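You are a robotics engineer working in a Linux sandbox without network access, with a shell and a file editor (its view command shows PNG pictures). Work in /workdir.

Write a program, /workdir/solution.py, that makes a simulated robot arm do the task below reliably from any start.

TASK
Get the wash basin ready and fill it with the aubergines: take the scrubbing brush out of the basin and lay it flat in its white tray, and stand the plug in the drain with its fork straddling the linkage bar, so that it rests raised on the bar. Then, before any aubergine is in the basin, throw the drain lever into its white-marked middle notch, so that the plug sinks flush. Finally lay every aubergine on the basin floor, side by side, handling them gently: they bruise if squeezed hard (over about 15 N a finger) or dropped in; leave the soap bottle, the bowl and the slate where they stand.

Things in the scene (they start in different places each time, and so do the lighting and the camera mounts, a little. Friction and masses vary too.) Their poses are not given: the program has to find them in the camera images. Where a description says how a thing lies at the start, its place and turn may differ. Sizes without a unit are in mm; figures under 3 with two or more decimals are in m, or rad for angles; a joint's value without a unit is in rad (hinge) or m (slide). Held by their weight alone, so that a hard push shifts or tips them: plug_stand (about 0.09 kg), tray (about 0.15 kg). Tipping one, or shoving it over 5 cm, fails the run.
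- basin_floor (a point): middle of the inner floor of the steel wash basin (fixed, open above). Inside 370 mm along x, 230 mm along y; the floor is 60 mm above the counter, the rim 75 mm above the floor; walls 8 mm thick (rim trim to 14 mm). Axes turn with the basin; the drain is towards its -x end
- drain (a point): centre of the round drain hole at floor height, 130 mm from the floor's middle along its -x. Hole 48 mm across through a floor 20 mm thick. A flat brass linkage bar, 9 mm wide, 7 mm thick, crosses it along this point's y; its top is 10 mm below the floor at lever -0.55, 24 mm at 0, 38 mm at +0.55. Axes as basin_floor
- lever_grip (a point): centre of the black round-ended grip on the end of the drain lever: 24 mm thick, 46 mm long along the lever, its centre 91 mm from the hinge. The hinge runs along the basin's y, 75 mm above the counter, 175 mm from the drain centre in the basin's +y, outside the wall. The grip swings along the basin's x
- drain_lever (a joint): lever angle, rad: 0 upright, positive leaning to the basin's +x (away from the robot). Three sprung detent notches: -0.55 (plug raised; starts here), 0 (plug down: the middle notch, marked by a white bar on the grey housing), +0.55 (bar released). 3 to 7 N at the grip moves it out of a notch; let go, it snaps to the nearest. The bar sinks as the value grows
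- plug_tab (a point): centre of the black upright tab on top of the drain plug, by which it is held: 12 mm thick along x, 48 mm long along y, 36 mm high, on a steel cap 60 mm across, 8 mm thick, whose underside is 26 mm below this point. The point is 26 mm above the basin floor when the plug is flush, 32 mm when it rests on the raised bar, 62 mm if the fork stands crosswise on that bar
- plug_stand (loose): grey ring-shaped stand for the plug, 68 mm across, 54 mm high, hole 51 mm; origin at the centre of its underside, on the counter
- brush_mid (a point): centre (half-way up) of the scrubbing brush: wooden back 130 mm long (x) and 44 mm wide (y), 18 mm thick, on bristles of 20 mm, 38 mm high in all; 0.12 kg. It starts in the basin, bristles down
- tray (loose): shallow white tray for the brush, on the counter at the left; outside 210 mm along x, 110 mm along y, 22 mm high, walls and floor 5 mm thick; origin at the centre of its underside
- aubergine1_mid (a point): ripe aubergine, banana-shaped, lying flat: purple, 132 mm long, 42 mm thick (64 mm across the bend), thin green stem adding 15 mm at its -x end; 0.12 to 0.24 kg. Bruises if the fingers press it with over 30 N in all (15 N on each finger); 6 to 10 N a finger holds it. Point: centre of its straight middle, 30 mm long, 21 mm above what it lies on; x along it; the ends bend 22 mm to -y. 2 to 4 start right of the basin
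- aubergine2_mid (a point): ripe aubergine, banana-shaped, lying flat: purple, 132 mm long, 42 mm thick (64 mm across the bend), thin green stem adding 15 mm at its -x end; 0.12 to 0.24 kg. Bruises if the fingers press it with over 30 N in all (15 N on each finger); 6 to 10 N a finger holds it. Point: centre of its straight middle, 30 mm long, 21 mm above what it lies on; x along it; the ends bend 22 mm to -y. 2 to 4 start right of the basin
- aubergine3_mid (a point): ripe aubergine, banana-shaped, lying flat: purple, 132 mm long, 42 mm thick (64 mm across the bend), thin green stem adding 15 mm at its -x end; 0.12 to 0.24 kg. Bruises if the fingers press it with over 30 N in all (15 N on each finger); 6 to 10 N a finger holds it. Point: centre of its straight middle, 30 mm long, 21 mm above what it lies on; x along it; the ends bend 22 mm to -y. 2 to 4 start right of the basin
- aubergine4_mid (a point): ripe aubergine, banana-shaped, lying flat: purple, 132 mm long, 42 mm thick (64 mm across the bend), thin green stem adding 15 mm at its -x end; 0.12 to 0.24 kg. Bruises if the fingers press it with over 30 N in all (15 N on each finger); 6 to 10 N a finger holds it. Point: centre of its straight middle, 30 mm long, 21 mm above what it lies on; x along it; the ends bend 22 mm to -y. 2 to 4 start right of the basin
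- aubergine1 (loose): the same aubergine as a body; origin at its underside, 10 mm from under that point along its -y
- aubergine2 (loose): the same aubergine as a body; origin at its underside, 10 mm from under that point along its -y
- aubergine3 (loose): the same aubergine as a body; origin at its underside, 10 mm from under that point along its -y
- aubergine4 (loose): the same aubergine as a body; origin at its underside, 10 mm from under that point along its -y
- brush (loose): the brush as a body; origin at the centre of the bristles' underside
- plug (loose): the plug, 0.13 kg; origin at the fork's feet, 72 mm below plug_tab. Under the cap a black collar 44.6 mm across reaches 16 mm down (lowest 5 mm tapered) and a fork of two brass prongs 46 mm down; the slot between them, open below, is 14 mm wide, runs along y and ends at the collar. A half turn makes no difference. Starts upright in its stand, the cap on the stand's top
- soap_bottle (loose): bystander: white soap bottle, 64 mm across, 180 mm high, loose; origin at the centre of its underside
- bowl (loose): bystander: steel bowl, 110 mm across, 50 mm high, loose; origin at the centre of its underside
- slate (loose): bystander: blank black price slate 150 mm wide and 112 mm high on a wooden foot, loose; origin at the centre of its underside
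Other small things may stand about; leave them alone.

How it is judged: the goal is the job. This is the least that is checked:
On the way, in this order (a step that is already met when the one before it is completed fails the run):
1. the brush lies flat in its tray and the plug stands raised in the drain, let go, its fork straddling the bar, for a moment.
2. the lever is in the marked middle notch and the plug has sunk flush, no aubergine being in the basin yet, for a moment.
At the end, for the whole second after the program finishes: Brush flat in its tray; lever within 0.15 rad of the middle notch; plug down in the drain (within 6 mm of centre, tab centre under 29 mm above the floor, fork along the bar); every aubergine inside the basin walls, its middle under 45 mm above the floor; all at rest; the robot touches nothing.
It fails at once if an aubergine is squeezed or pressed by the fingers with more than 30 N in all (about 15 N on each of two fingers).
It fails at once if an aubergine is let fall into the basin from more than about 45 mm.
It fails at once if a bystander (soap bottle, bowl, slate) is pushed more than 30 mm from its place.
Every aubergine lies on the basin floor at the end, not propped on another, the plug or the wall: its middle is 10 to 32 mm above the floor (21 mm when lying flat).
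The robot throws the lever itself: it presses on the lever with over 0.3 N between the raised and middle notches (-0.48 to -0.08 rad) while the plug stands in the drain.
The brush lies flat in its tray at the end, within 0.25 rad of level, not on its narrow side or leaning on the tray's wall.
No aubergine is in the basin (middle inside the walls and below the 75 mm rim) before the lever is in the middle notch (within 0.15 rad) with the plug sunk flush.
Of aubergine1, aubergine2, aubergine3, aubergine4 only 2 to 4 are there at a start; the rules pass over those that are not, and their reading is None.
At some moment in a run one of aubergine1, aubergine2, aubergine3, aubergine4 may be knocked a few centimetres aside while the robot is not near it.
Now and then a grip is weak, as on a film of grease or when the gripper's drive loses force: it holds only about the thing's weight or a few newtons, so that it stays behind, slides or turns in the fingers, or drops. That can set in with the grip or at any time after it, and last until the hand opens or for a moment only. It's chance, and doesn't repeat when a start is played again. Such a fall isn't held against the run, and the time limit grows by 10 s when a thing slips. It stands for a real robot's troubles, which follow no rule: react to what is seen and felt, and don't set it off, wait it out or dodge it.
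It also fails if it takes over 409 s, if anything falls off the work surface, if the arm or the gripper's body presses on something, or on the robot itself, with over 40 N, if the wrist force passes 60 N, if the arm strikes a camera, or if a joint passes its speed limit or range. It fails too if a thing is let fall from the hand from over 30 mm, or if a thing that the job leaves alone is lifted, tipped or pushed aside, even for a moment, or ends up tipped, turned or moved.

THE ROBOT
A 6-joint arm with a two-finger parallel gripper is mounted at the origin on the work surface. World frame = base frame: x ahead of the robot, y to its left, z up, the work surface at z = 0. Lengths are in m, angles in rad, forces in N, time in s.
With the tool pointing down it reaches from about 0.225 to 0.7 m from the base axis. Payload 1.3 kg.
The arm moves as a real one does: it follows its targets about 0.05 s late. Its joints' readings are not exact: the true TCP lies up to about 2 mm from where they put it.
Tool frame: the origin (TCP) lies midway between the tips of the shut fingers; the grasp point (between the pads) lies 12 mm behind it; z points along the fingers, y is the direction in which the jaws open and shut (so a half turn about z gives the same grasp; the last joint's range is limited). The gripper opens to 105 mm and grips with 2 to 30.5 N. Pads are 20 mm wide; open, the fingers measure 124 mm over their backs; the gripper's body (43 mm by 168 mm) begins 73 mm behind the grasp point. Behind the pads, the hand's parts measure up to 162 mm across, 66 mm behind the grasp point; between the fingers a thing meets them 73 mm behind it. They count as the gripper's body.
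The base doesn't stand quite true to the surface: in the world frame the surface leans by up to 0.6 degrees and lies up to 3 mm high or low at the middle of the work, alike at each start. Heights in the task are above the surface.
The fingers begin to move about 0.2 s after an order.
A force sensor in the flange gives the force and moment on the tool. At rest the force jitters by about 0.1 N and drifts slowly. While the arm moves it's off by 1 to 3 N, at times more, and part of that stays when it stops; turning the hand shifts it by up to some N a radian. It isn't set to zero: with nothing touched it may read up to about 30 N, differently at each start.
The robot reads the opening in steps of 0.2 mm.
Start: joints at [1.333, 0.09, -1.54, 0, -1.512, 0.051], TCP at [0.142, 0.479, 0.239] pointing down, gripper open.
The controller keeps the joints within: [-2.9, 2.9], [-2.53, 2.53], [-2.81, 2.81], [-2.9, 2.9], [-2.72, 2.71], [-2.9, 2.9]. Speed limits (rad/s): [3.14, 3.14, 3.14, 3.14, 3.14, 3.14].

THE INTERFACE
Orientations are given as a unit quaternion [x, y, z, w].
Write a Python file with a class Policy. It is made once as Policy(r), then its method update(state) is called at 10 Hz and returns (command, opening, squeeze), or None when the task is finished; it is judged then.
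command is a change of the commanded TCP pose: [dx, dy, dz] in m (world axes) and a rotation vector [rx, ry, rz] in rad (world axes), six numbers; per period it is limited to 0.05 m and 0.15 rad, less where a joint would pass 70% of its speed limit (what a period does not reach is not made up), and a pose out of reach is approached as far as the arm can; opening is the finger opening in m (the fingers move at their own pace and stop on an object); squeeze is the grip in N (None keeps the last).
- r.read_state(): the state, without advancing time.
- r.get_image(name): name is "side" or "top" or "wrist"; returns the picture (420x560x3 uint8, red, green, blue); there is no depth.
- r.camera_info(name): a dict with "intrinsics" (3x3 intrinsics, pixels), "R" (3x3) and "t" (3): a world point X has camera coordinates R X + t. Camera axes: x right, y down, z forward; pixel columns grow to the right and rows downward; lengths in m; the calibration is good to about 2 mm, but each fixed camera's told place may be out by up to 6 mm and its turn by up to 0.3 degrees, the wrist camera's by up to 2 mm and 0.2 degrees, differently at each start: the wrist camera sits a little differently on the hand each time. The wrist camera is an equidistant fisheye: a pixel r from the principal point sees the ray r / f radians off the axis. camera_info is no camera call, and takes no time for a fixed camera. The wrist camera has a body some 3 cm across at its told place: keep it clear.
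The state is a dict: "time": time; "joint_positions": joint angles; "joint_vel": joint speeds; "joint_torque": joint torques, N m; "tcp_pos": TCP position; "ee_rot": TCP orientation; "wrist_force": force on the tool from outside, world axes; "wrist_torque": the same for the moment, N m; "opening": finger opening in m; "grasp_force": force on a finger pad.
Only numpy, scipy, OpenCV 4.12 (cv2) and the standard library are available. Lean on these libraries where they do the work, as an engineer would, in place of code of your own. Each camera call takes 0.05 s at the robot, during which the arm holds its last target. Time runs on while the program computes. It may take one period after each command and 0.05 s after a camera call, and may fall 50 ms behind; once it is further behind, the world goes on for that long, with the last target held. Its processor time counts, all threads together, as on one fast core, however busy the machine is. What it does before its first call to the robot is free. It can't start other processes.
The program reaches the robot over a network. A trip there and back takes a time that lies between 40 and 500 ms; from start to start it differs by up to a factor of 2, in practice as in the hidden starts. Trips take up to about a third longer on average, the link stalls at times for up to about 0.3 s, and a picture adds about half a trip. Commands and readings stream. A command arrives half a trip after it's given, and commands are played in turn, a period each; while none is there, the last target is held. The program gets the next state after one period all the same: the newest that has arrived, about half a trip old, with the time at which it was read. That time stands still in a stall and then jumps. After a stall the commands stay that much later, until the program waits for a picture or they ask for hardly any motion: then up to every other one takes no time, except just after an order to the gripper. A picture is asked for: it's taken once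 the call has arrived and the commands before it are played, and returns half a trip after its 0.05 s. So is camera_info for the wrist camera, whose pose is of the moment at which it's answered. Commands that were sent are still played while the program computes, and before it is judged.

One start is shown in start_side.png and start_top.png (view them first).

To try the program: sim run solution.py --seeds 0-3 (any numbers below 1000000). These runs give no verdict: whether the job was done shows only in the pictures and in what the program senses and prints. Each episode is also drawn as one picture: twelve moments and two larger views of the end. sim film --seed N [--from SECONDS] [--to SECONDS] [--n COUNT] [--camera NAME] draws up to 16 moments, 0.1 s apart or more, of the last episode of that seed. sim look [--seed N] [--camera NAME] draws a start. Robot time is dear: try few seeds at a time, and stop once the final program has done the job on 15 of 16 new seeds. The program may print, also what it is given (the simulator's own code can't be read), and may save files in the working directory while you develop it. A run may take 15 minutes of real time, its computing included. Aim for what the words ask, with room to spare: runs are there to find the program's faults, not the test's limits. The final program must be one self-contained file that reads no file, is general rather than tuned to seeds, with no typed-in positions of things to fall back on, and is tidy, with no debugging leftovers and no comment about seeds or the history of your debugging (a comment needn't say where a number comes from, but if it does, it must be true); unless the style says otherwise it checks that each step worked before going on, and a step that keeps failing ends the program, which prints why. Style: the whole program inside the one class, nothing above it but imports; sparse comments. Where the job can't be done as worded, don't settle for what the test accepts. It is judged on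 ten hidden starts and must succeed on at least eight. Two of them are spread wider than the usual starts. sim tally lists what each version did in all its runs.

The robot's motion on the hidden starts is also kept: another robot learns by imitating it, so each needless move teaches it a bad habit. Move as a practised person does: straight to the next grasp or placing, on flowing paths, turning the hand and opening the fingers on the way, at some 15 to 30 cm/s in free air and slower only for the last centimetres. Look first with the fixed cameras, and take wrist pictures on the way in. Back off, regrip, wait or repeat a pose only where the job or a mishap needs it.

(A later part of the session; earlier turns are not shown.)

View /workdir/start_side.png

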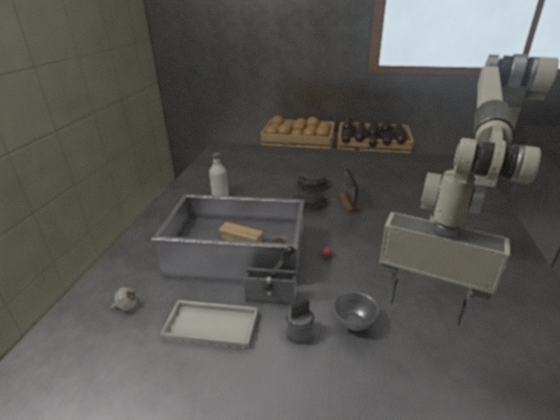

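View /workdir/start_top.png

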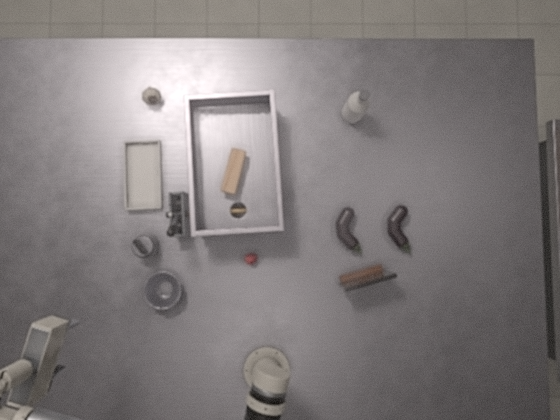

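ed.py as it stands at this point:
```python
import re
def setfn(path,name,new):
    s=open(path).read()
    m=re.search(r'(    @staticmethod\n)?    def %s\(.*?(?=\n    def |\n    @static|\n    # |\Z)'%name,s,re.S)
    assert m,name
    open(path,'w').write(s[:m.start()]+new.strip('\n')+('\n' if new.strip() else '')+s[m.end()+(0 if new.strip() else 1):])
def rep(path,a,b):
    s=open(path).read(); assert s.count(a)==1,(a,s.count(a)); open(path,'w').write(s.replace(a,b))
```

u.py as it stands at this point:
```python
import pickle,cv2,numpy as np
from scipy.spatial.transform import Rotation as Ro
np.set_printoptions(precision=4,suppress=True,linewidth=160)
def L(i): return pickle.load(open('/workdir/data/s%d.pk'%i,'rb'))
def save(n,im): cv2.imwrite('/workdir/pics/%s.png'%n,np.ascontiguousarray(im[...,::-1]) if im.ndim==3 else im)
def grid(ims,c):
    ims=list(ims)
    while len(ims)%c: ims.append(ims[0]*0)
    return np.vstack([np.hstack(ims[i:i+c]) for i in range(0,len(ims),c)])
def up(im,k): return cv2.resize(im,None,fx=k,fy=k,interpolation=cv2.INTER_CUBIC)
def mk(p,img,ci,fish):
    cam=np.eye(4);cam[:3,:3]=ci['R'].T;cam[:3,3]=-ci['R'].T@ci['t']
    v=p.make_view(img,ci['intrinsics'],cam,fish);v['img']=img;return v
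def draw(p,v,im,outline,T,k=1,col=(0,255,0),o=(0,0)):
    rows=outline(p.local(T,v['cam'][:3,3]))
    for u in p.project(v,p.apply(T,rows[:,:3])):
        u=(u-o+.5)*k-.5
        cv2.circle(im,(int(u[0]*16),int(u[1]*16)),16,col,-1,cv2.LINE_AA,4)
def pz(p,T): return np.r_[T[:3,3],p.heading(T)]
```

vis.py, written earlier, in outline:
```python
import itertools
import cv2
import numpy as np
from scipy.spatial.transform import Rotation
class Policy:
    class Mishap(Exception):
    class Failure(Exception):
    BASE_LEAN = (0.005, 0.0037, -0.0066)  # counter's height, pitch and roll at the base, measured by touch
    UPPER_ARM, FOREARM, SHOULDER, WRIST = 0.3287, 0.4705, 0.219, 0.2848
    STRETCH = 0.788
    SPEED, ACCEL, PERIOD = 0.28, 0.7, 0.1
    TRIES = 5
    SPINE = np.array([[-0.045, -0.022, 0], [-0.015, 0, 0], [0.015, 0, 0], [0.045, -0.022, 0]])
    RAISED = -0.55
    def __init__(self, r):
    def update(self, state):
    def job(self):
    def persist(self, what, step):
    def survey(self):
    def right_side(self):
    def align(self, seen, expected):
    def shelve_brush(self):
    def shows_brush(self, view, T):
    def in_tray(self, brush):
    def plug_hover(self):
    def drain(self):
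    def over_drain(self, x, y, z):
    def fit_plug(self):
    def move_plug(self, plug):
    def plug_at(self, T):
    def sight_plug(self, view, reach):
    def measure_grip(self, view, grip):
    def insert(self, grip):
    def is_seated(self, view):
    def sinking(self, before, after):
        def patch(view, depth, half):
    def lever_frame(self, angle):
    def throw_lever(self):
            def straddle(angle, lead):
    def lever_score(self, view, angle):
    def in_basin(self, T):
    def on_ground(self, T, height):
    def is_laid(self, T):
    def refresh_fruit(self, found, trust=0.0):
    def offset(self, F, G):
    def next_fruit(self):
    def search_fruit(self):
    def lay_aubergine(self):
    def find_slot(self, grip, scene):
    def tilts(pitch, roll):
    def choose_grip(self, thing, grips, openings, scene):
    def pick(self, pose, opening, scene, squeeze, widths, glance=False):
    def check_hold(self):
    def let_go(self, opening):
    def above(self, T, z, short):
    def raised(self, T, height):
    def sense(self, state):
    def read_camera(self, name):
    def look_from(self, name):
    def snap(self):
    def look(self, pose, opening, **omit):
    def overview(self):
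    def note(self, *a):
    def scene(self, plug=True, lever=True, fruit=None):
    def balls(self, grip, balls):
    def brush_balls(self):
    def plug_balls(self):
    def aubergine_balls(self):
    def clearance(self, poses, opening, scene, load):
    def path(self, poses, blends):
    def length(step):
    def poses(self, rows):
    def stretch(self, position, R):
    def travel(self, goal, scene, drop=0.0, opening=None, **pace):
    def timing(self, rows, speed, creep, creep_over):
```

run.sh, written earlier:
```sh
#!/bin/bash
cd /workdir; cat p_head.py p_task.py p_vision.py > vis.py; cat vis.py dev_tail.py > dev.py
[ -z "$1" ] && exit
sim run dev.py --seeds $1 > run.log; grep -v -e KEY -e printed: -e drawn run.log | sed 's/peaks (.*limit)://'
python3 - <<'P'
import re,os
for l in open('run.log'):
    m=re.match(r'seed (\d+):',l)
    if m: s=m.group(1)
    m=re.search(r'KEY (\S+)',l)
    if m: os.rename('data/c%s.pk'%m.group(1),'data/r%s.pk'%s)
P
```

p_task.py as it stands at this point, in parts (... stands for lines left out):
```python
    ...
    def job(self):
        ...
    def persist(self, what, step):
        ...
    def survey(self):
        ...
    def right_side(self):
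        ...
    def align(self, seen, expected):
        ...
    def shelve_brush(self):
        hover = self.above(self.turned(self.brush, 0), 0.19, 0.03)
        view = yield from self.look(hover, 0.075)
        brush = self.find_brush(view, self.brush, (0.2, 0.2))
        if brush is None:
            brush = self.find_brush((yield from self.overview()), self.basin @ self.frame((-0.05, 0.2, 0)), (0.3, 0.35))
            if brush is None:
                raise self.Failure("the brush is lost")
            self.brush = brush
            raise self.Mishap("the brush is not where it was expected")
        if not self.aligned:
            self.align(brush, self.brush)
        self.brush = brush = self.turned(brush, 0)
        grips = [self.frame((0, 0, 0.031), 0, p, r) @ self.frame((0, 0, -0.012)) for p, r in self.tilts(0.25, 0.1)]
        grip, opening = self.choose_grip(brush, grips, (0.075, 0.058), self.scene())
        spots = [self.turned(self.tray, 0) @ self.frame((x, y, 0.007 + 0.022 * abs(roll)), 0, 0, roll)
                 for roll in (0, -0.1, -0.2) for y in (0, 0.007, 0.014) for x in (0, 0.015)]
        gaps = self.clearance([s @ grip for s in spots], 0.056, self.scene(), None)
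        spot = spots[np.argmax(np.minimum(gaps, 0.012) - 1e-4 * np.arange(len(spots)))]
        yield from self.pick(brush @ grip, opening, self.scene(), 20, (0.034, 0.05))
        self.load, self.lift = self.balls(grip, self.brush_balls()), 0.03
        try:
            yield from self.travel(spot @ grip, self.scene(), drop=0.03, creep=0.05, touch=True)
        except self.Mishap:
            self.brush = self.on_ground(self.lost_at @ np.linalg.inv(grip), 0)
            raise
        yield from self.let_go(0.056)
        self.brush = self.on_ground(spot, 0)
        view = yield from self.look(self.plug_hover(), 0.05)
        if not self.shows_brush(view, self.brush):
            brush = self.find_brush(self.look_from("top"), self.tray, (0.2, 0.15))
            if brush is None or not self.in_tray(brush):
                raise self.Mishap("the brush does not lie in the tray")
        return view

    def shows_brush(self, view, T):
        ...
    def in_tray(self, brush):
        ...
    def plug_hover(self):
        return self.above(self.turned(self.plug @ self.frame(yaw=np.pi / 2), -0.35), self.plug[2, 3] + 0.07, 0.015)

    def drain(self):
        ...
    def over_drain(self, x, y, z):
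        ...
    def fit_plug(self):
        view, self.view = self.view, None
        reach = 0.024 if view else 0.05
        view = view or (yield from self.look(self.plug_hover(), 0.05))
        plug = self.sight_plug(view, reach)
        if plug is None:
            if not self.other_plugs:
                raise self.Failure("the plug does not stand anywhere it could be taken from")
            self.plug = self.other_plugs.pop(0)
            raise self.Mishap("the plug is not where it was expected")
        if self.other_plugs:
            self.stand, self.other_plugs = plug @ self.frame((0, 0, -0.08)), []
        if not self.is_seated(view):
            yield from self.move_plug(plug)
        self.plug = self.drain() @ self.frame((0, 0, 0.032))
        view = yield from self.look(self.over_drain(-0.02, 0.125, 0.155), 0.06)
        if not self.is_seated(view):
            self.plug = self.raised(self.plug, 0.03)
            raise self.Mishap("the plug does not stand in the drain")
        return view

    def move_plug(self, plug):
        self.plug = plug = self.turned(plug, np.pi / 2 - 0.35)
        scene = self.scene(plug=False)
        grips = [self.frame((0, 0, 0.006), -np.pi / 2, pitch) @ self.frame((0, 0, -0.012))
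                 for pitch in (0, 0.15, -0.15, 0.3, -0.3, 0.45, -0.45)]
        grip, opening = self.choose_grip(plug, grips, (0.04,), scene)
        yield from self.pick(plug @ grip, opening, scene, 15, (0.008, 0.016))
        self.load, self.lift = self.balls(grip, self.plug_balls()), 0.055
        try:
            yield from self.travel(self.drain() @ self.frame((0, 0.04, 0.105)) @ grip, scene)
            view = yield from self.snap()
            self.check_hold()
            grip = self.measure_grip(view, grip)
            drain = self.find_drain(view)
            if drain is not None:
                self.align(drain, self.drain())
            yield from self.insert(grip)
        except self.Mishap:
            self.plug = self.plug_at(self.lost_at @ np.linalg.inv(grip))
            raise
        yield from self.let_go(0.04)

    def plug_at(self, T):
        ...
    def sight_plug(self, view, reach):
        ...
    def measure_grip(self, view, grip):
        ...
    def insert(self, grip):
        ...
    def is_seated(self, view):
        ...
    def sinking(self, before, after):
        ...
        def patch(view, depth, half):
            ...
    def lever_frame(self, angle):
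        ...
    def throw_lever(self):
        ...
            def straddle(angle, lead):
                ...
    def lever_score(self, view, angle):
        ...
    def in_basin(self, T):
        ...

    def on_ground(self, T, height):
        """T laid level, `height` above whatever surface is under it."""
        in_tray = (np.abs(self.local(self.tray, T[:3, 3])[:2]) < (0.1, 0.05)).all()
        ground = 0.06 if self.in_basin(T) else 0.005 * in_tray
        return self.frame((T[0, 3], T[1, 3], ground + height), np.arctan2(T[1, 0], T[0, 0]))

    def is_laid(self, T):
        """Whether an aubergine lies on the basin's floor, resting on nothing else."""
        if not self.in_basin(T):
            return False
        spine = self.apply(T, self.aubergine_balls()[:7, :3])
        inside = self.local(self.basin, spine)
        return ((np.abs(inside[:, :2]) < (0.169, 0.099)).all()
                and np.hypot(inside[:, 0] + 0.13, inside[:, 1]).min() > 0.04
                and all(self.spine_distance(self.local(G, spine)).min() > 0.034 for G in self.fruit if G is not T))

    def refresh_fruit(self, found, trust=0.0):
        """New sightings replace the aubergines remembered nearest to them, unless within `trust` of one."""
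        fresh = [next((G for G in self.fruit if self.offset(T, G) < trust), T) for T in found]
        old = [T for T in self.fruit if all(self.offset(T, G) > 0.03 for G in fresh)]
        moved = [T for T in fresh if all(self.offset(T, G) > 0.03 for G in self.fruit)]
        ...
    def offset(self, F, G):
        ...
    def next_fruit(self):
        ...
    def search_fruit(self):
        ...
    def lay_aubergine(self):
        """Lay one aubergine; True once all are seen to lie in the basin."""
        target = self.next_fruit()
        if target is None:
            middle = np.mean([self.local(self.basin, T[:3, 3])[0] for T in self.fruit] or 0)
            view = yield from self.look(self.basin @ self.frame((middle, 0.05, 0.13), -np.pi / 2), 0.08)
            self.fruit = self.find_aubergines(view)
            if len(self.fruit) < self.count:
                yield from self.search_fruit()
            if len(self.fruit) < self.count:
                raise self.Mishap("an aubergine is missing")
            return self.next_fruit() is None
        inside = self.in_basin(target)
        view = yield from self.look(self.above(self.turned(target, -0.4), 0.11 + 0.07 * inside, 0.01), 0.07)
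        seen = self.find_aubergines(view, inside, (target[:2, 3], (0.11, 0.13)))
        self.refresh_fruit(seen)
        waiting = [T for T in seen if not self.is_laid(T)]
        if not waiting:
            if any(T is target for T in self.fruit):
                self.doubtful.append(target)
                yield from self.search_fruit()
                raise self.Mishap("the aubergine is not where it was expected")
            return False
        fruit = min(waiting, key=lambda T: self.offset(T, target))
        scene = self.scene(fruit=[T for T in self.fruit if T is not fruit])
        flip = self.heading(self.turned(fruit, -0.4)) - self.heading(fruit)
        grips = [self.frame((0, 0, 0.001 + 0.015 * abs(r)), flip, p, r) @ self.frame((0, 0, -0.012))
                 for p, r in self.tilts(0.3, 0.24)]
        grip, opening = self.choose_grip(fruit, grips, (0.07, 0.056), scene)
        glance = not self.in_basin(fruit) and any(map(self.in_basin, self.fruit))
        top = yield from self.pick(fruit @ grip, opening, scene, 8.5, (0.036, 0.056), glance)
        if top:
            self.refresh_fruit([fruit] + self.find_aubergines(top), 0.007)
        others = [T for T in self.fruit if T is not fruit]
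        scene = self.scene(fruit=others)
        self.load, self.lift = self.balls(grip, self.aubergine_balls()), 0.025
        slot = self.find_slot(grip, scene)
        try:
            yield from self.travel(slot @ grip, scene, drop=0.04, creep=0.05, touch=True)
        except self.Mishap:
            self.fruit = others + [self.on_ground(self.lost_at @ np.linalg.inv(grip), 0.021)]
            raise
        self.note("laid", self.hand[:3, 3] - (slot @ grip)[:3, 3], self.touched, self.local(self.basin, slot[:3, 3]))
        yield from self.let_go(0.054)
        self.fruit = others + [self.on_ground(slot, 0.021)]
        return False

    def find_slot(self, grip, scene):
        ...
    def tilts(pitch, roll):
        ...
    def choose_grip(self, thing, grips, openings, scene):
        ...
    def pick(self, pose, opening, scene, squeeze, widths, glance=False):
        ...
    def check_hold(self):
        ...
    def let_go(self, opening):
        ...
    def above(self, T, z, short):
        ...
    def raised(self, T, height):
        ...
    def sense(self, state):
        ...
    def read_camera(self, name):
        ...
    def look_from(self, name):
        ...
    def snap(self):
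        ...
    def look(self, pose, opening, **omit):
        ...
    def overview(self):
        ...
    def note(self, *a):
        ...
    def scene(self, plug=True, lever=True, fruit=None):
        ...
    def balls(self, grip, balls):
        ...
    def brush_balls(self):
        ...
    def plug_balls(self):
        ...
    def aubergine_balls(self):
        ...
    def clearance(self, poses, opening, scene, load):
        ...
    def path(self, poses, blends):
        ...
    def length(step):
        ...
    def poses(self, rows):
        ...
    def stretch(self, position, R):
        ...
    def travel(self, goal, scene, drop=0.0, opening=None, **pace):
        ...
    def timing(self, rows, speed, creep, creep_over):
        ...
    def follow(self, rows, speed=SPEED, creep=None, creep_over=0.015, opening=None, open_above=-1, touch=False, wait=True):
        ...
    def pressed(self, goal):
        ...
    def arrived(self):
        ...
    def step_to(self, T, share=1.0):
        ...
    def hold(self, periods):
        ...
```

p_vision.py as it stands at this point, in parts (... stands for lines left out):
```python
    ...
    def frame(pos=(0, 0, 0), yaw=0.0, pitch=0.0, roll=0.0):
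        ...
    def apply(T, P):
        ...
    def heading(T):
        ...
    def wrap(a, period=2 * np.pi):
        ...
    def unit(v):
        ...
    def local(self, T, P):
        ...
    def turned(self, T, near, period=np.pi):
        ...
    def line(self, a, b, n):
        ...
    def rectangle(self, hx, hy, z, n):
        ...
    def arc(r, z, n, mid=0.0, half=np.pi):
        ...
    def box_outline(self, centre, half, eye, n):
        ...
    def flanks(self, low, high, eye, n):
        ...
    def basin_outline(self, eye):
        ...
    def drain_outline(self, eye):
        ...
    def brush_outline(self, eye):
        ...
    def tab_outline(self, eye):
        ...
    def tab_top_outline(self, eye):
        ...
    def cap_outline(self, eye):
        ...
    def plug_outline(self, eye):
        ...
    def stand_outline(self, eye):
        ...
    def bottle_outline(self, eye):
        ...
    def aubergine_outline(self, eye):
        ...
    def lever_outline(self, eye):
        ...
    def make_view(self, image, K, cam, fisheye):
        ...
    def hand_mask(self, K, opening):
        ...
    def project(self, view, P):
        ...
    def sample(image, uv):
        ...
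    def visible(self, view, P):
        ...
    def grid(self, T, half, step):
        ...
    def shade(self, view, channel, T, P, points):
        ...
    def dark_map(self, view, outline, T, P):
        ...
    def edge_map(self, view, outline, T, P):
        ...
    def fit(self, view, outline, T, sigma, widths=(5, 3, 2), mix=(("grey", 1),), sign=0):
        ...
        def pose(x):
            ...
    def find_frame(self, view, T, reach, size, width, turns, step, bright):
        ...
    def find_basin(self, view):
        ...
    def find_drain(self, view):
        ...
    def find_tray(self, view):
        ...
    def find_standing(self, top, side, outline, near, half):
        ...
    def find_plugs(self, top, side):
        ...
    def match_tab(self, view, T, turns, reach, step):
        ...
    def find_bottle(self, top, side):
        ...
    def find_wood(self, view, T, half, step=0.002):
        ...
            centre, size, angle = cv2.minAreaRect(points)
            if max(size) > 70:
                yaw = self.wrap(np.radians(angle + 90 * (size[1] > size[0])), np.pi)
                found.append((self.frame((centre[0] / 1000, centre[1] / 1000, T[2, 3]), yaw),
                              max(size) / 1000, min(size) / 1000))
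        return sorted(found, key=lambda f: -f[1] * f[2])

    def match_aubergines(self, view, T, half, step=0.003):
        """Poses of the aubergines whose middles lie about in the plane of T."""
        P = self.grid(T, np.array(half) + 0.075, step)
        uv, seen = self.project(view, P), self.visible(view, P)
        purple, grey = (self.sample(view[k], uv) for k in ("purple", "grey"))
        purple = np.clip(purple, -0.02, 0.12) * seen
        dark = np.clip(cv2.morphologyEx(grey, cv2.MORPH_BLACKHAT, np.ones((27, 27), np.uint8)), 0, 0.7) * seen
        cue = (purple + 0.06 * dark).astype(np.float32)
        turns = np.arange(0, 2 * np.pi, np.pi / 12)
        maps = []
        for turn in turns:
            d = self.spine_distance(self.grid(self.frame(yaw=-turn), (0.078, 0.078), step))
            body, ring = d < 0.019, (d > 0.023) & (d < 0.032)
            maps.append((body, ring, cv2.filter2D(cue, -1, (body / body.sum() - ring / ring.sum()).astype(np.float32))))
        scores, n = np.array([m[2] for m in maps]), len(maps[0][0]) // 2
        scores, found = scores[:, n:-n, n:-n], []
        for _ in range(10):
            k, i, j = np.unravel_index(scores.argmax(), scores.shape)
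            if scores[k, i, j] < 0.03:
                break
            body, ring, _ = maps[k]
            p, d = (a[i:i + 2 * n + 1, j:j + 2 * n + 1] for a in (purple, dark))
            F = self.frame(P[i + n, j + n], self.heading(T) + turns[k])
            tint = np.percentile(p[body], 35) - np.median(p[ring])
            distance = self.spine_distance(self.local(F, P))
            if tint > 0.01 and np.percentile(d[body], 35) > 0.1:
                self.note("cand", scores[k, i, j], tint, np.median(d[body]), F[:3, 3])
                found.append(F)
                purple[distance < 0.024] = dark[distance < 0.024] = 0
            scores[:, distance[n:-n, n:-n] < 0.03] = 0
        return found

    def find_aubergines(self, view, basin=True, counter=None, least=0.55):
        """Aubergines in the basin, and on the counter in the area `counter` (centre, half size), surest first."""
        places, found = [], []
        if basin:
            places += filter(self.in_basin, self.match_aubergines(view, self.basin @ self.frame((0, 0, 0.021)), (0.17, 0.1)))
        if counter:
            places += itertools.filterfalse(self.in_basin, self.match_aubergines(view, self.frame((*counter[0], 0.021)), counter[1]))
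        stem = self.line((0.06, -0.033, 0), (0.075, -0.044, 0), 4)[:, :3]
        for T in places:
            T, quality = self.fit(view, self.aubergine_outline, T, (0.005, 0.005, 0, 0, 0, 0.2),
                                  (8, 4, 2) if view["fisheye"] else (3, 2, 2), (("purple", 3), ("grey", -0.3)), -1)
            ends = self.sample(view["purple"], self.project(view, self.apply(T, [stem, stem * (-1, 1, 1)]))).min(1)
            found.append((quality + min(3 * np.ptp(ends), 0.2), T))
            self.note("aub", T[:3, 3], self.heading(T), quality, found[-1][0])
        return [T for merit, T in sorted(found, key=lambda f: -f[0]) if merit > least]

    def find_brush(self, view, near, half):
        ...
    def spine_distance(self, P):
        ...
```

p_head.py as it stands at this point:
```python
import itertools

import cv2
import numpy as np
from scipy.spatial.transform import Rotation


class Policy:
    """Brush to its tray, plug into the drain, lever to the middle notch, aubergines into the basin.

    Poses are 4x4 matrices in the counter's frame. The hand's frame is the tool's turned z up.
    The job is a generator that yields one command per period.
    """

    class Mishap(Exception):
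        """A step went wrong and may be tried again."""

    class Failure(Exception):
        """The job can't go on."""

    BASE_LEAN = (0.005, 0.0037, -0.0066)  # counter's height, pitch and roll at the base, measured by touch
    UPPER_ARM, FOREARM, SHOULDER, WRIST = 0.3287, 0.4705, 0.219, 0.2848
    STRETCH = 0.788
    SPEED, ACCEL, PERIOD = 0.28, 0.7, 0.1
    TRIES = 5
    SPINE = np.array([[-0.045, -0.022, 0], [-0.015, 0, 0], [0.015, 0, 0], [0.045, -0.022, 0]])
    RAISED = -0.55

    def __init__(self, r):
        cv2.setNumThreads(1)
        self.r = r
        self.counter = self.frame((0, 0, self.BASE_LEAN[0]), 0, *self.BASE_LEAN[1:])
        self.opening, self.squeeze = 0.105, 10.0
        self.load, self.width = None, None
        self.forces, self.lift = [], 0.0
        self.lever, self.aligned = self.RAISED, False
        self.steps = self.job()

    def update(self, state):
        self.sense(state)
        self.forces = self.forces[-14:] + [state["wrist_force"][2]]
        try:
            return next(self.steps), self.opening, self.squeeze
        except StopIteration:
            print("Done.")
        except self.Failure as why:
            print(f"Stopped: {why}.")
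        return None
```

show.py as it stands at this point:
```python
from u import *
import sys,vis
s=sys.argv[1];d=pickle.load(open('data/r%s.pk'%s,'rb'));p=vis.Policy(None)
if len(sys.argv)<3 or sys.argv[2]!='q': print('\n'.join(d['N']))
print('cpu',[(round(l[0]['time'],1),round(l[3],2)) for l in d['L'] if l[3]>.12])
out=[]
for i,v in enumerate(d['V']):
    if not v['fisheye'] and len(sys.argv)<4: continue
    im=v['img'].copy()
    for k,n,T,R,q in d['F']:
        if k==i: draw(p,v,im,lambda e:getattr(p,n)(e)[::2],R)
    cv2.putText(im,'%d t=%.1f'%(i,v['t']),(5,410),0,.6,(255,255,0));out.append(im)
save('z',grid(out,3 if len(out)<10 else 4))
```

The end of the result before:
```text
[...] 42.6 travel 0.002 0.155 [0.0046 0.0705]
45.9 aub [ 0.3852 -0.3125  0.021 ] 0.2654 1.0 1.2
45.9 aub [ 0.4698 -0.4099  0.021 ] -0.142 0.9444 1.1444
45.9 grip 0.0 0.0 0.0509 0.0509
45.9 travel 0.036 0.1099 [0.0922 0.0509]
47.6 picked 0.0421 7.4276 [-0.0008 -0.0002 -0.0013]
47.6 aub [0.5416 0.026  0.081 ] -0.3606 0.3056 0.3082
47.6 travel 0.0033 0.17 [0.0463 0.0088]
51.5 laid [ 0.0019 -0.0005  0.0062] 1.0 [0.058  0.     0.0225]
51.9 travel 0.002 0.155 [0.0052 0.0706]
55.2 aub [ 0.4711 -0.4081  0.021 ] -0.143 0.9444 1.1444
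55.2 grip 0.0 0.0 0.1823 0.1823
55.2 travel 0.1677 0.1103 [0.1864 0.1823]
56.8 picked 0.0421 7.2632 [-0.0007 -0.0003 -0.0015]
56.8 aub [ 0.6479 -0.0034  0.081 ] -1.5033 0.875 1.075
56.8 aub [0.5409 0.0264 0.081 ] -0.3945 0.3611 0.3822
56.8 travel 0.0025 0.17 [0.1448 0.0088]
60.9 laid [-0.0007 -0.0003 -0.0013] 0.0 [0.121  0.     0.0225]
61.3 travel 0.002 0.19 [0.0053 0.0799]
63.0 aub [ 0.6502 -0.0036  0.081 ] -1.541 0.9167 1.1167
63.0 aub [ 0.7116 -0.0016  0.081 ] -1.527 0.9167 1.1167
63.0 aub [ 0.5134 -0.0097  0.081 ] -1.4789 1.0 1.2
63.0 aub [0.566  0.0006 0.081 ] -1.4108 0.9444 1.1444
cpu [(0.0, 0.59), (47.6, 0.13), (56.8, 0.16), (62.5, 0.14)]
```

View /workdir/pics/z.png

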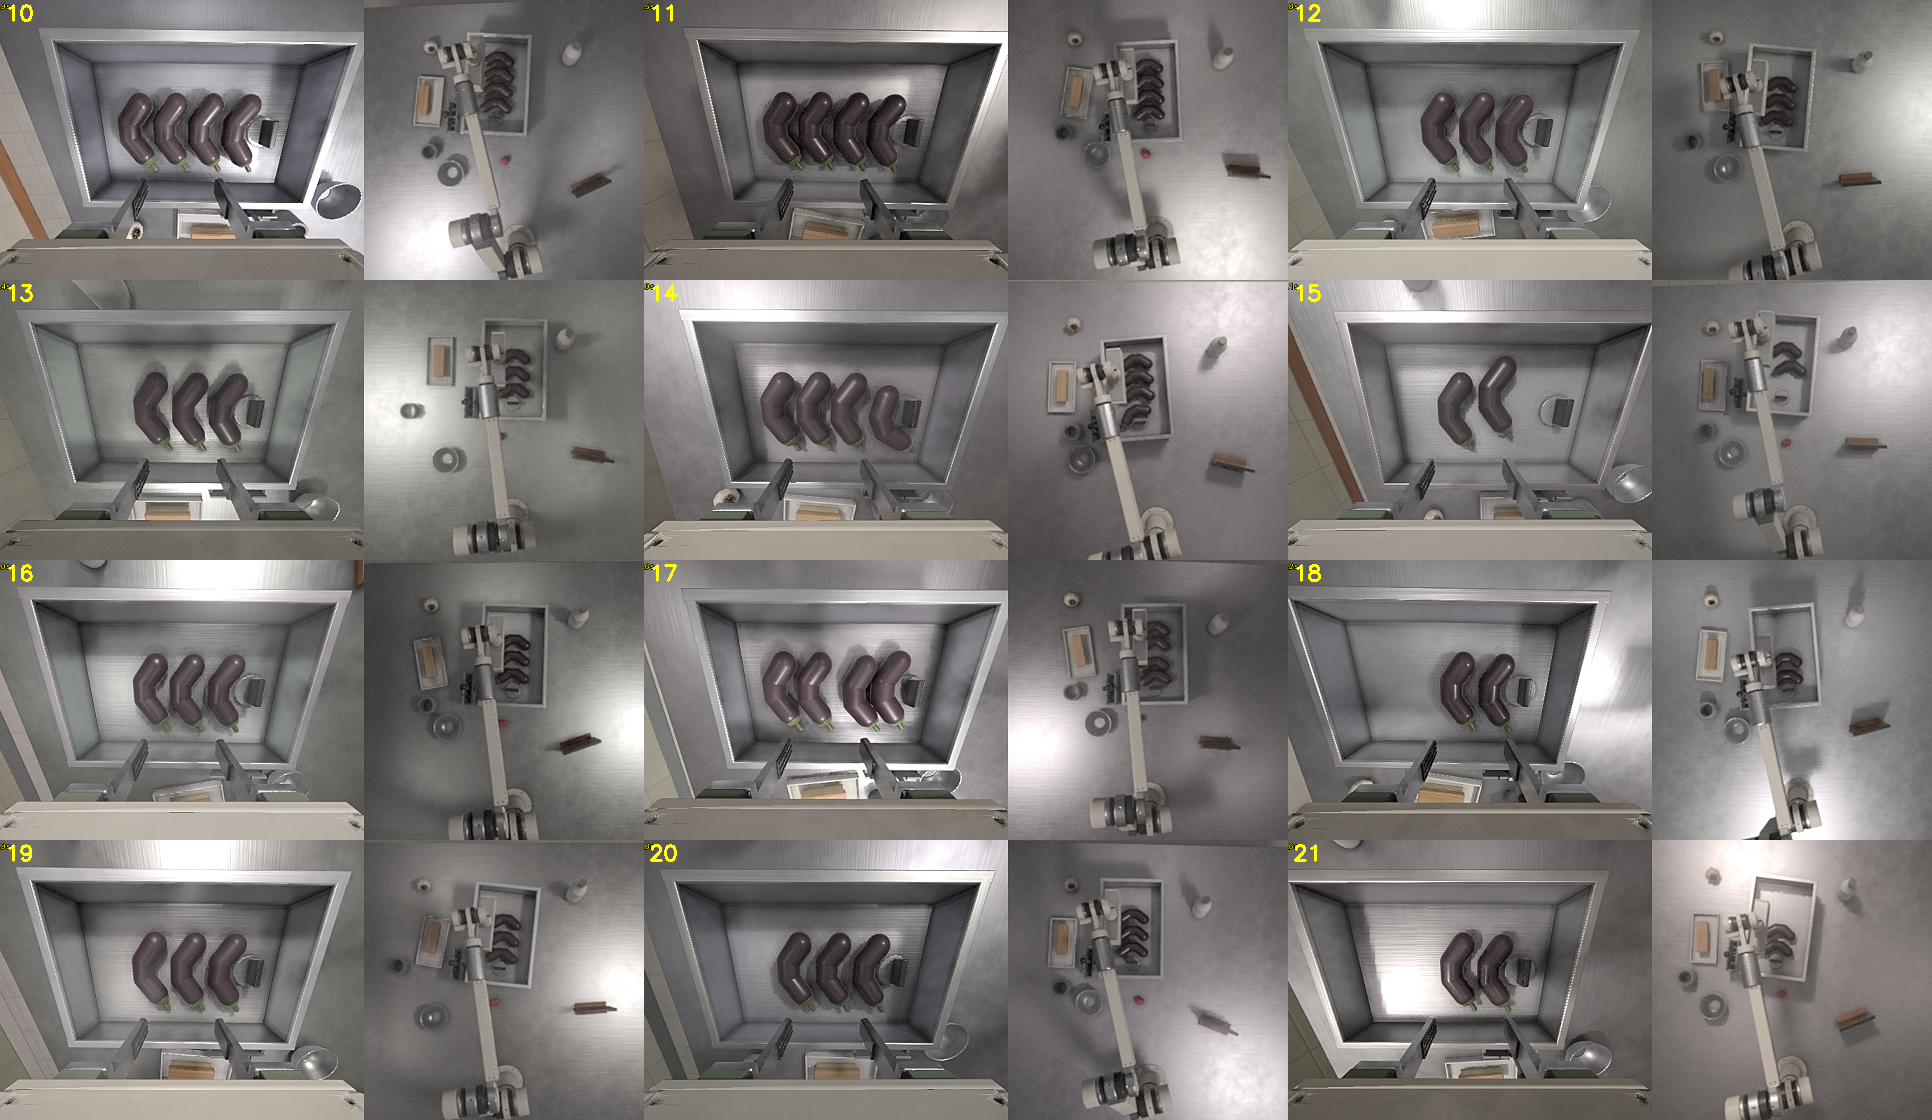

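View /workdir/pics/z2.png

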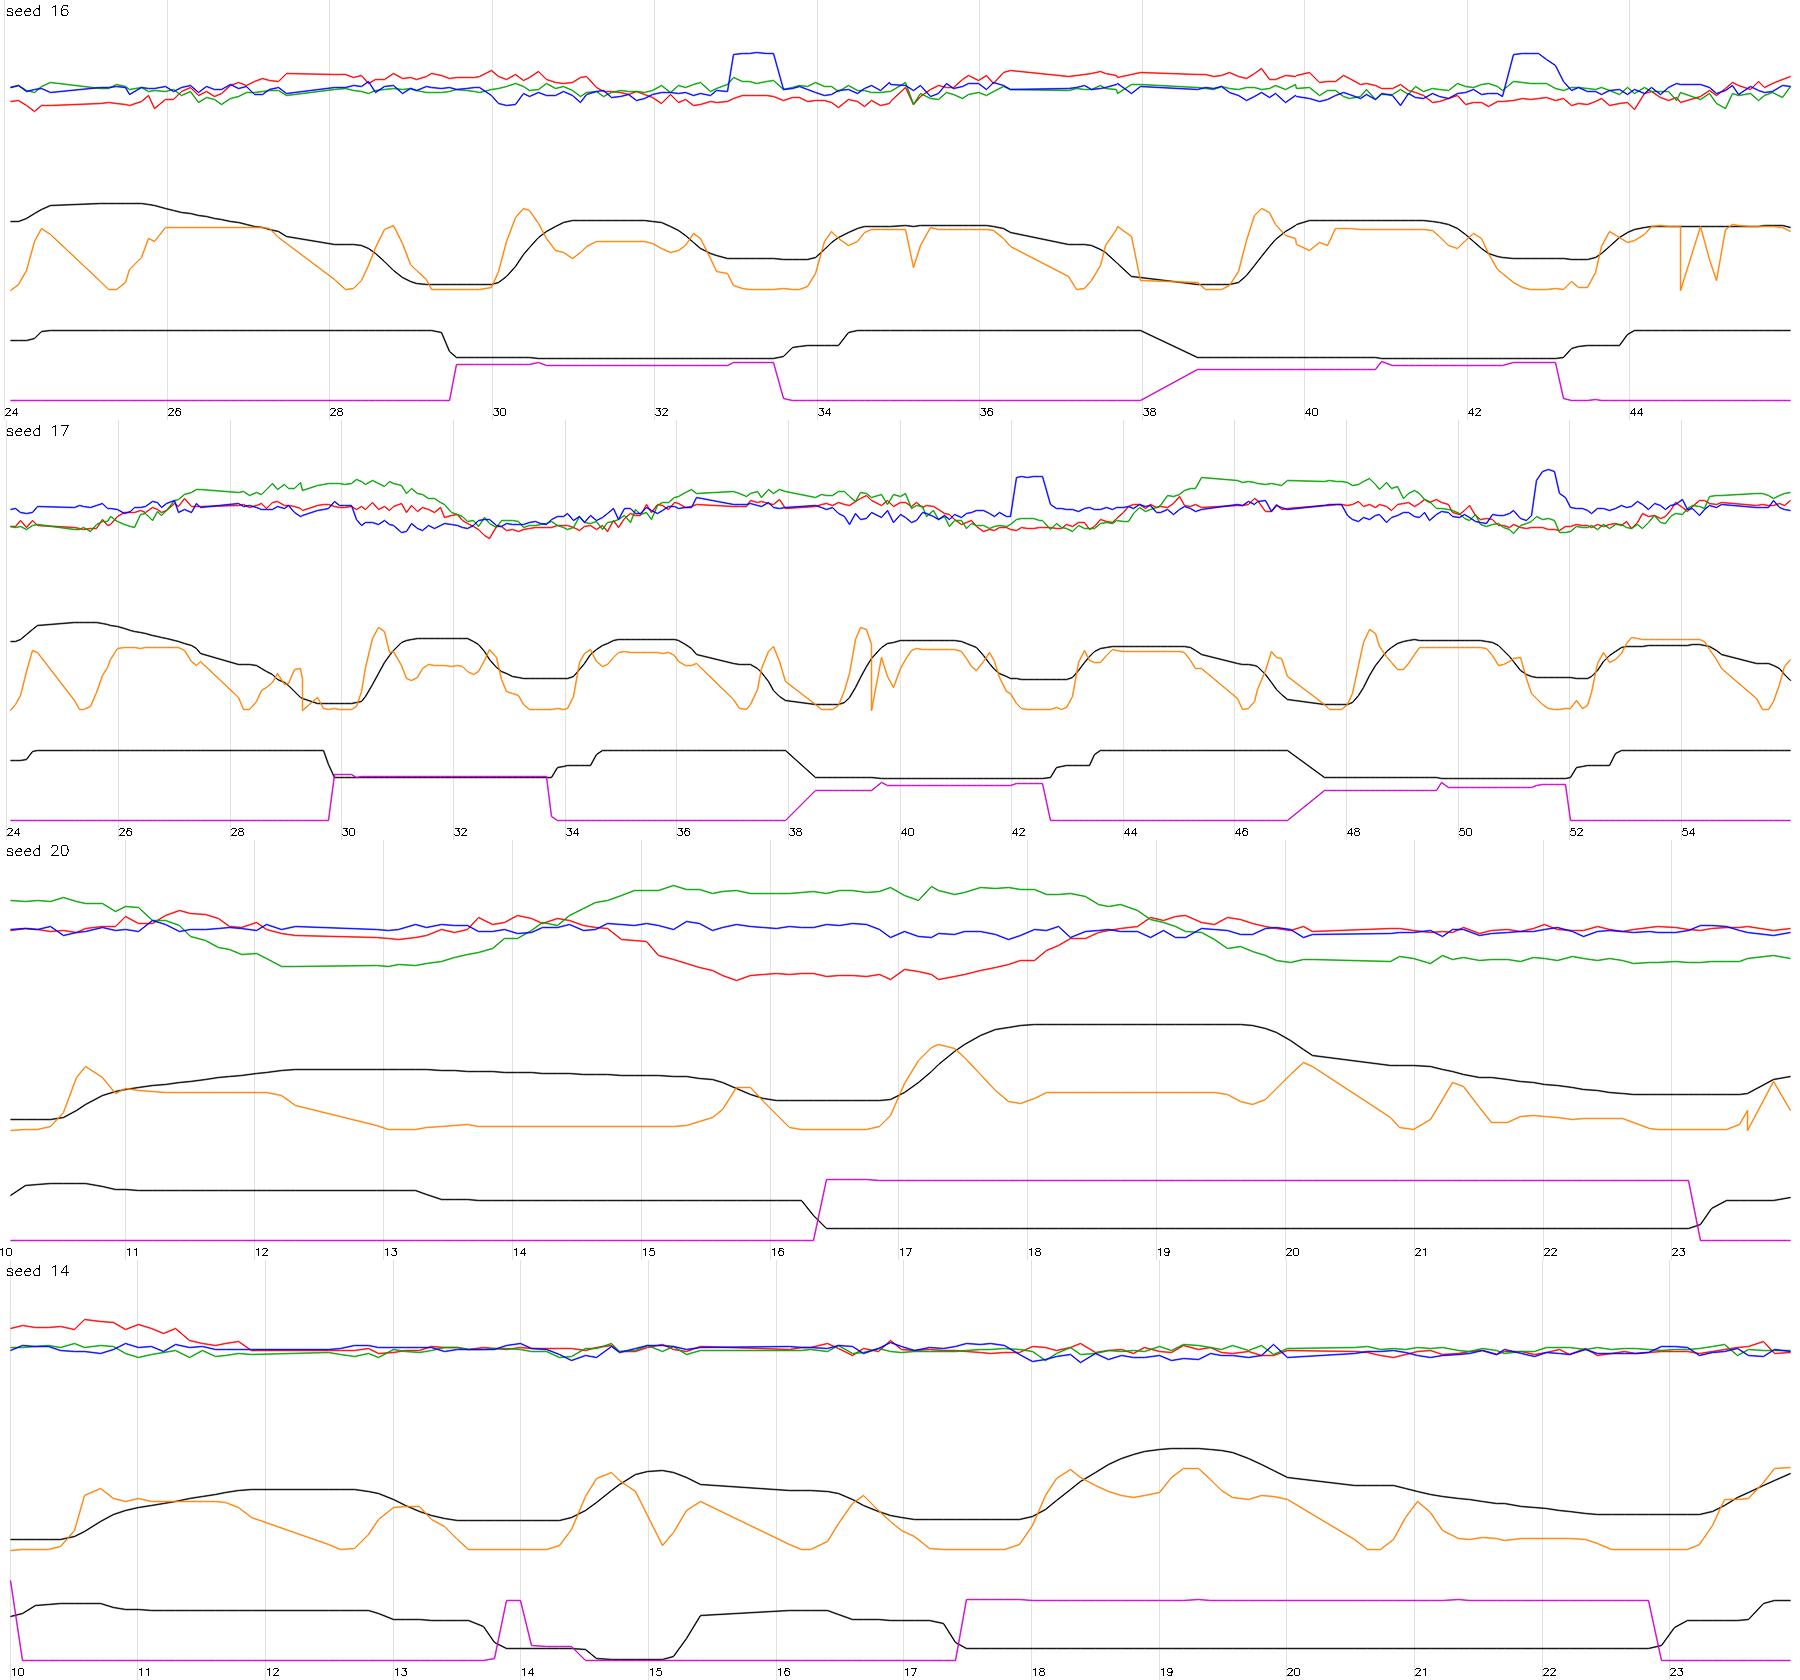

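```bash
cd /workdir; python3 - <<'E'
from ed import *
f='p_vision.py';t='p_task.py'
setfn(f,'turned','''
    def facing(self, T, near):
        """T, or T given a half turn, whichever heads closer to `near` within the last joint's range."""
        bearing = np.arctan2(T[1, 3], T[0, 3])
        twist = self.wrap(self.heading(T) - bearing)
        other = self.wrap(twist + np.pi)
        cost = [abs(a + bearing - near) + 10 * (abs(a) > 2.7) for a in (twist, other)]
        return T @ self.frame(yaw=np.pi * np.argmin(cost))
''')
rep(t,'self.turned(self.brush, 0), 0.19','self.facing(self.brush, 0.3), 0.19')
rep(t,'self.brush = brush = self.turned(brush, 0)','self.brush = brush = self.facing(brush, self.heading(self.pose))')
rep(t,'self.turned(self.tray, 0) @','self.tray @')
rep(t,'self.turned(self.plug @ self.frame(yaw=np.pi / 2), -0.35)','self.facing(self.plug @ self.frame(yaw=np.pi / 2), -0.3)')
rep(t,'''        self.plug = plug = self.turned(plug, np.pi / 2 - 0.35)
''','''        quarter = self.frame(yaw=np.pi / 2)
        self.plug = plug = self.facing(plug @ quarter.T, self.heading(self.pose)) @ quarter
''')
rep(t,'self.turned(target, -0.4), 0.11','self.facing(target, -0.6), 0.11')
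rep(t,'''        flip = self.heading(self.turned(fruit, -0.4)) - self.heading(fruit)
        grips = [self.frame((0, 0, 0.001 + 0.015 * abs(r)), flip, p, r) @ self.frame((0, 0, -0.012))
''','''        level = np.linalg.inv(fruit) @ self.facing(self.frame(fruit[:3, 3], self.heading(fruit)), self.heading(self.pose))
        grips = [level @ self.frame((0, 0, 0.001 + 0.015 * abs(r)), 0, p, r) @ self.frame((0, 0, -0.012))
''')
rep(t,'reach = 0.024 if view else 0.05','reach = 0.034 if view else 0.05')
rep(t,'opening, scene, 8.5, (0.036','opening, scene, 9, (0.036')
setfn(t,'is_laid','''
    def is_laid(self, T):
        """Whether an aubergine lies on the basin's floor, resting on nothing else."""
        spine = self.apply(T, self.aubergine_balls()[:7, :3])
        x, y, z = self.local(self.basin, spine).T
        return bool(np.abs(x).max() < 0.169 and np.abs(y).max() < 0.099 and z.mean() < 0.029
                    and np.hypot(x + 0.13, y).min() > 0.043
                    and all(self.spine_distance(self.local(G, spine)).min() > 0.033
                            for G in self.fruit if G is not T and G[2, 3] < T[2, 3] + 0.008))
''')
setfn(f,'match_aubergines','''
    def match_aubergines(self, view, T, half, least, step=0.003):
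        """(merit, pose) of the aubergines on the basin's floor or on the counter, whichever T is just above."""
        P = self.grid(T, np.array(half) + 0.078, step)
        uv, seen = self.project(view, P), self.visible(view, P)
        purple, grey = (self.sample(view[k], uv) for k in ("purple", "grey"))
        purple = np.clip(purple, -0.02, 0.12) * seen
        dark = np.clip(cv2.morphologyEx(grey, cv2.MORPH_BLACKHAT, np.ones((41, 41), np.uint8)), 0, 0.7) * seen
        cue = (purple + 0.06 * dark).astype(np.float32)
        n, found = len(self.stencils[0][1]) // 2, []
        scores = np.array([cv2.filter2D(cue, -1, body / body.sum() - ring / ring.sum())[n:-n, n:-n]
                           for _, body, ring in self.stencils])
        for _ in range(40):
            k, i, j = np.unravel_index(scores.argmax(), scores.shape)
            if scores[k, i, j] < 0.028:
                break
            scores[[k - 1, k, (k + 1) % len(scores)], max(i - 5, 0):i + 6, max(j - 5, 0):j + 6] = 0
            turn, body, ring = self.stencils[k]
            p, d = (a[i:i + 2 * n + 1, j:j + 2 * n + 1] for a in (purple, dark))
            F = self.frame(P[i + n, j + n], self.heading(T) + turn)
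            if (np.percentile(p[body], 35) - np.percentile(p[ring], 40) < 0.01 or np.percentile(d[body], 35) < 0.1
                    or self.in_basin(F) != (T[2, 3] > 0.06)):
                continue
            merit, F = self.fit_aubergine(view, F)
            if merit > least:
                found.append((merit, F))
                distance = self.spine_distance(self.local(F, P) * (1, 1, 0))
                purple[distance < 0.022] = dark[distance < 0.022] = 0
                scores[:, distance[n:-n, n:-n] < 0.02] = 0
        return found

    def fit_aubergine(self, view, T):
        """Its merit is the share of the outline that fits, and a little more if one end is green."""
        mix = (("purple", 3), ("grey", -0.3))
        flat, quality = self.fit(view, self.aubergine_outline, T, (0.005, 0.005, 0, 0, 0, 0.2),
                                 (8, 4, 2) if view["fisheye"] else (3, 2, 2), mix, -1)
        best = (quality, flat)
        if view["fisheye"] and quality < 0.75:
            eye = view["cam"][:3, 3] - T[:3, 3]
            for rise in (0.01, 0.03):
                propped, quality = self.fit(view, self.aubergine_outline, self.frame(eye * rise / eye[2]) @ T,
                                            (0.005, 0.005, 0.01, 0.15, 0.2, 0.2), (10, 8, 5, 3, 2), mix, -1)
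                if quality - 0.1 > best[0] and propped[2, 3] > T[2, 3] + 0.004:
                    best = (quality - 0.1, propped)
        quality, T = best
        stem = self.line((0.06, -0.033, 0), (0.075, -0.044, 0), 4)[:, :3]
        ends = self.sample(view["purple"], self.project(view, self.apply(T, [stem, stem * (-1, 1, 1)]))).min(1)
        self.note("aub", T[:3, 3], Rotation.from_matrix(T[:3, :3]).as_euler("xyz"), quality, quality + min(3 * np.ptp(ends), 0.2))
        return quality + min(3 * np.ptp(ends), 0.2), T
''')
setfn(f,'find_aubergines','''
    def find_aubergines(self, view, basin=True, counter=None, least=0.58):
        """Aubergines in the basin, and on the counter in the area `counter` (centre, half size), surest first."""
        found = []
        if basin:
            found += self.match_aubergines(view, self.basin @ self.frame((0, 0, 0.021)), (0.17, 0.1), least)
        if counter:
            found += self.match_aubergines(view, self.frame((*counter[0], 0.021)), counter[1], least)
        return [T for _, T in sorted(found, key=lambda f: -f[0])]

    def stencil(self, turn, step=0.003):
        """An aubergine seen from above, and a ring around it."""
        d = self.spine_distance(self.grid(self.frame(yaw=-turn), (0.078, 0.078), step))
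        return turn, d < 0.019, (d > 0.023) & (d < 0.032)
''')
rep('p_head.py','        self.steps =','        self.stencils = [self.stencil(turn) for turn in np.arange(24) * np.pi / 12]\n        self.steps =')
rep(t,'''        yield from self.pick(brush @ grip, opening, self.scene(), 20, (0.034, 0.05))
''','''        yield from self.pick(brush @ grip, opening, self.scene(), 20, (0.034, 0.05))
''')
E
./run.sh; cat > t6.py <<'E'
from u import *
import vis,sys,time,glob
p=vis.Policy(None);N=[];p.note=lambda *a:N.append(round(float(a[-1]),2)) if a[0]=='aub' else 0
for s in range(2,22):
    d=pickle.load(open('data/r%s.pk'%s,'rb'));p.mount=d['mount'];o=[];B=d['basin']
    for i,v in enumerate(d['V']):
        w=p.make_view(v['img'],v['K'],v['cam'],v['fisheye']);N.clear();t=time.process_time()
        if i==0: p.basin,_=p.find_basin(w);r=p.find_aubergines(w,False,p.right_side(),.4);p.basin=B
        elif i<7 or (v['fisheye'] and i<len(d['V'])-1): continue
        else:
            if v['fisheye']: w['hand']=p.hand_mask(v['K'],v['opening'])
            r=p.find_aubergines(w)
        o.append('%d%s%.2f'%(len(r),N,time.process_time()-t))
    print(s,*o)
E
OMP_NUM_THREADS=1 python3 t6.py
```

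```text
2 3[1.07, 1.1, 1.07]0.24 1[1.07]0.05 2[1.07, 1.07]0.06 3[1.12, 1.13, 1.09]0.07
3 2[1.12, 1.05]0.23 1[1.03, 0.24, 0.23, 0.38]0.06 2[0.87, 0.84, 0.25]0.10
4 4[0.98, 0.98, 1.06, 1.05]0.29 1[1.02]0.05 2[1.06, 1.05]0.06 3[1.07, 0.95, 0.99]0.07 4[1.1, 1.14, 1.1, 1.12, 0.25]0.09
5 2[0.98, 1.09]0.25 1[1.07, 0.32, 0.37, 0.41, 0.29, 0.24]0.07 2[1.07, 1.07, 0.36, 0.38, 0.28, 0.3]0.07 2[1.09, 1.07, 0.31, 0.35, 0.29, 0.22]0.07 2[1.09, 1.07, 0.34, 0.31, 0.32, 0.27, 0.33, 0.39]0.08 2[1.09, 0.96, 0.29, 0.37, 0.34, 0.38]0.07 2[0.32, 0.59, 0.56, 0.37, 0.16, 0.29, 0.31, 0.1, 0.33, 0.8]0.20
6 2[0.99, 0.98]0.25 1[1.09]0.04 2[0.73, 0.87, 0.26]0.09
7 4[1.04, 1.05, 1.09, 1.06]0.28 1[1.07]0.05 2[1.09, 0.91]0.06 3[1.06, 0.95, 0.85]0.07 4[1.1, 1.07, 1.12, 1.02]0.09
8 3[0.95, 0.82, 0.75]0.25 1[0.98]0.05 1[1.05]0.05 2[1.06, 1.03]0.06 3[0.94, 1.06, 0.96]0.08
9 2[1.03, 0.95]0.22 1[1.05]0.05 1[1.05]0.05 2[0.99, 1.02]0.06
10 4[0.94, 0.95, 1.1, 0.97]0.28 1[1.05]0.04 2[0.91, 1.06]0.06 3[1.07, 1.06, 0.94]0.07 4[0.91, 0.95, 0.82, 0.89]0.11
11 4[0.89, 0.87, 0.76, 0.73]0.29 1[1.05]0.05 2[0.99, 1.03]0.06 3[1.05, 0.95, 0.95]0.07 4[0.98, 0.77, 0.74, 0.73]0.11
12 3[0.91, 0.86, 0.82]0.26 1[1.01]0.04 2[1.05, 1.02]0.06 3[1.1, 1.13, 1.13]0.07
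13 3[1.0, 1.1, 1.01]0.26 1[0.95]0.05 2[1.06, 0.96]0.05 3[1.14, 1.1, 1.14]0.07
14 4[1.09, 0.92, 0.92, 0.92]0.30 1[0.95, 0.17]0.05 2[1.07, 0.94]0.06 3[1.06, 1.07, 1.06]0.07 4[1.14, 1.17, 1.07, 1.12]0.08
15 2[1.02, 0.81]0.23 1[1.02]0.04 2[1.14, 1.1]0.06
16 3[0.69, 0.89, 0.58]0.27 1[1.05]0.05 2[0.96, 1.05]0.06 3[1.05, 0.96, 0.91]0.08
17 4[1.07, 1.13, 1.1, 1.05]0.29 1[1.09]0.04 2[0.8, 0.92]0.06 3[1.07, 0.78, 0.88]0.06 4[1.12, 1.12, 1.2, 1.14]0.08
18 2[0.91, 1.03]0.22 1[1.02]0.04 2[0.77, 0.69]0.08
19 3[0.94, 0.56, 0.98]0.23 1[1.1]0.04 2[1.09, 1.09]0.05 3[1.13, 1.12, 1.12]0.07
20 3[0.89, 0.92, 0.81]0.25 1[1.05]0.04 2[1.03, 1.1]0.06 3[0.96, 0.85, 1.03]0.08
21 2[1.06, 1.03]0.24 1[1.02]0.04 2[1.02, 0.88]0.07
```

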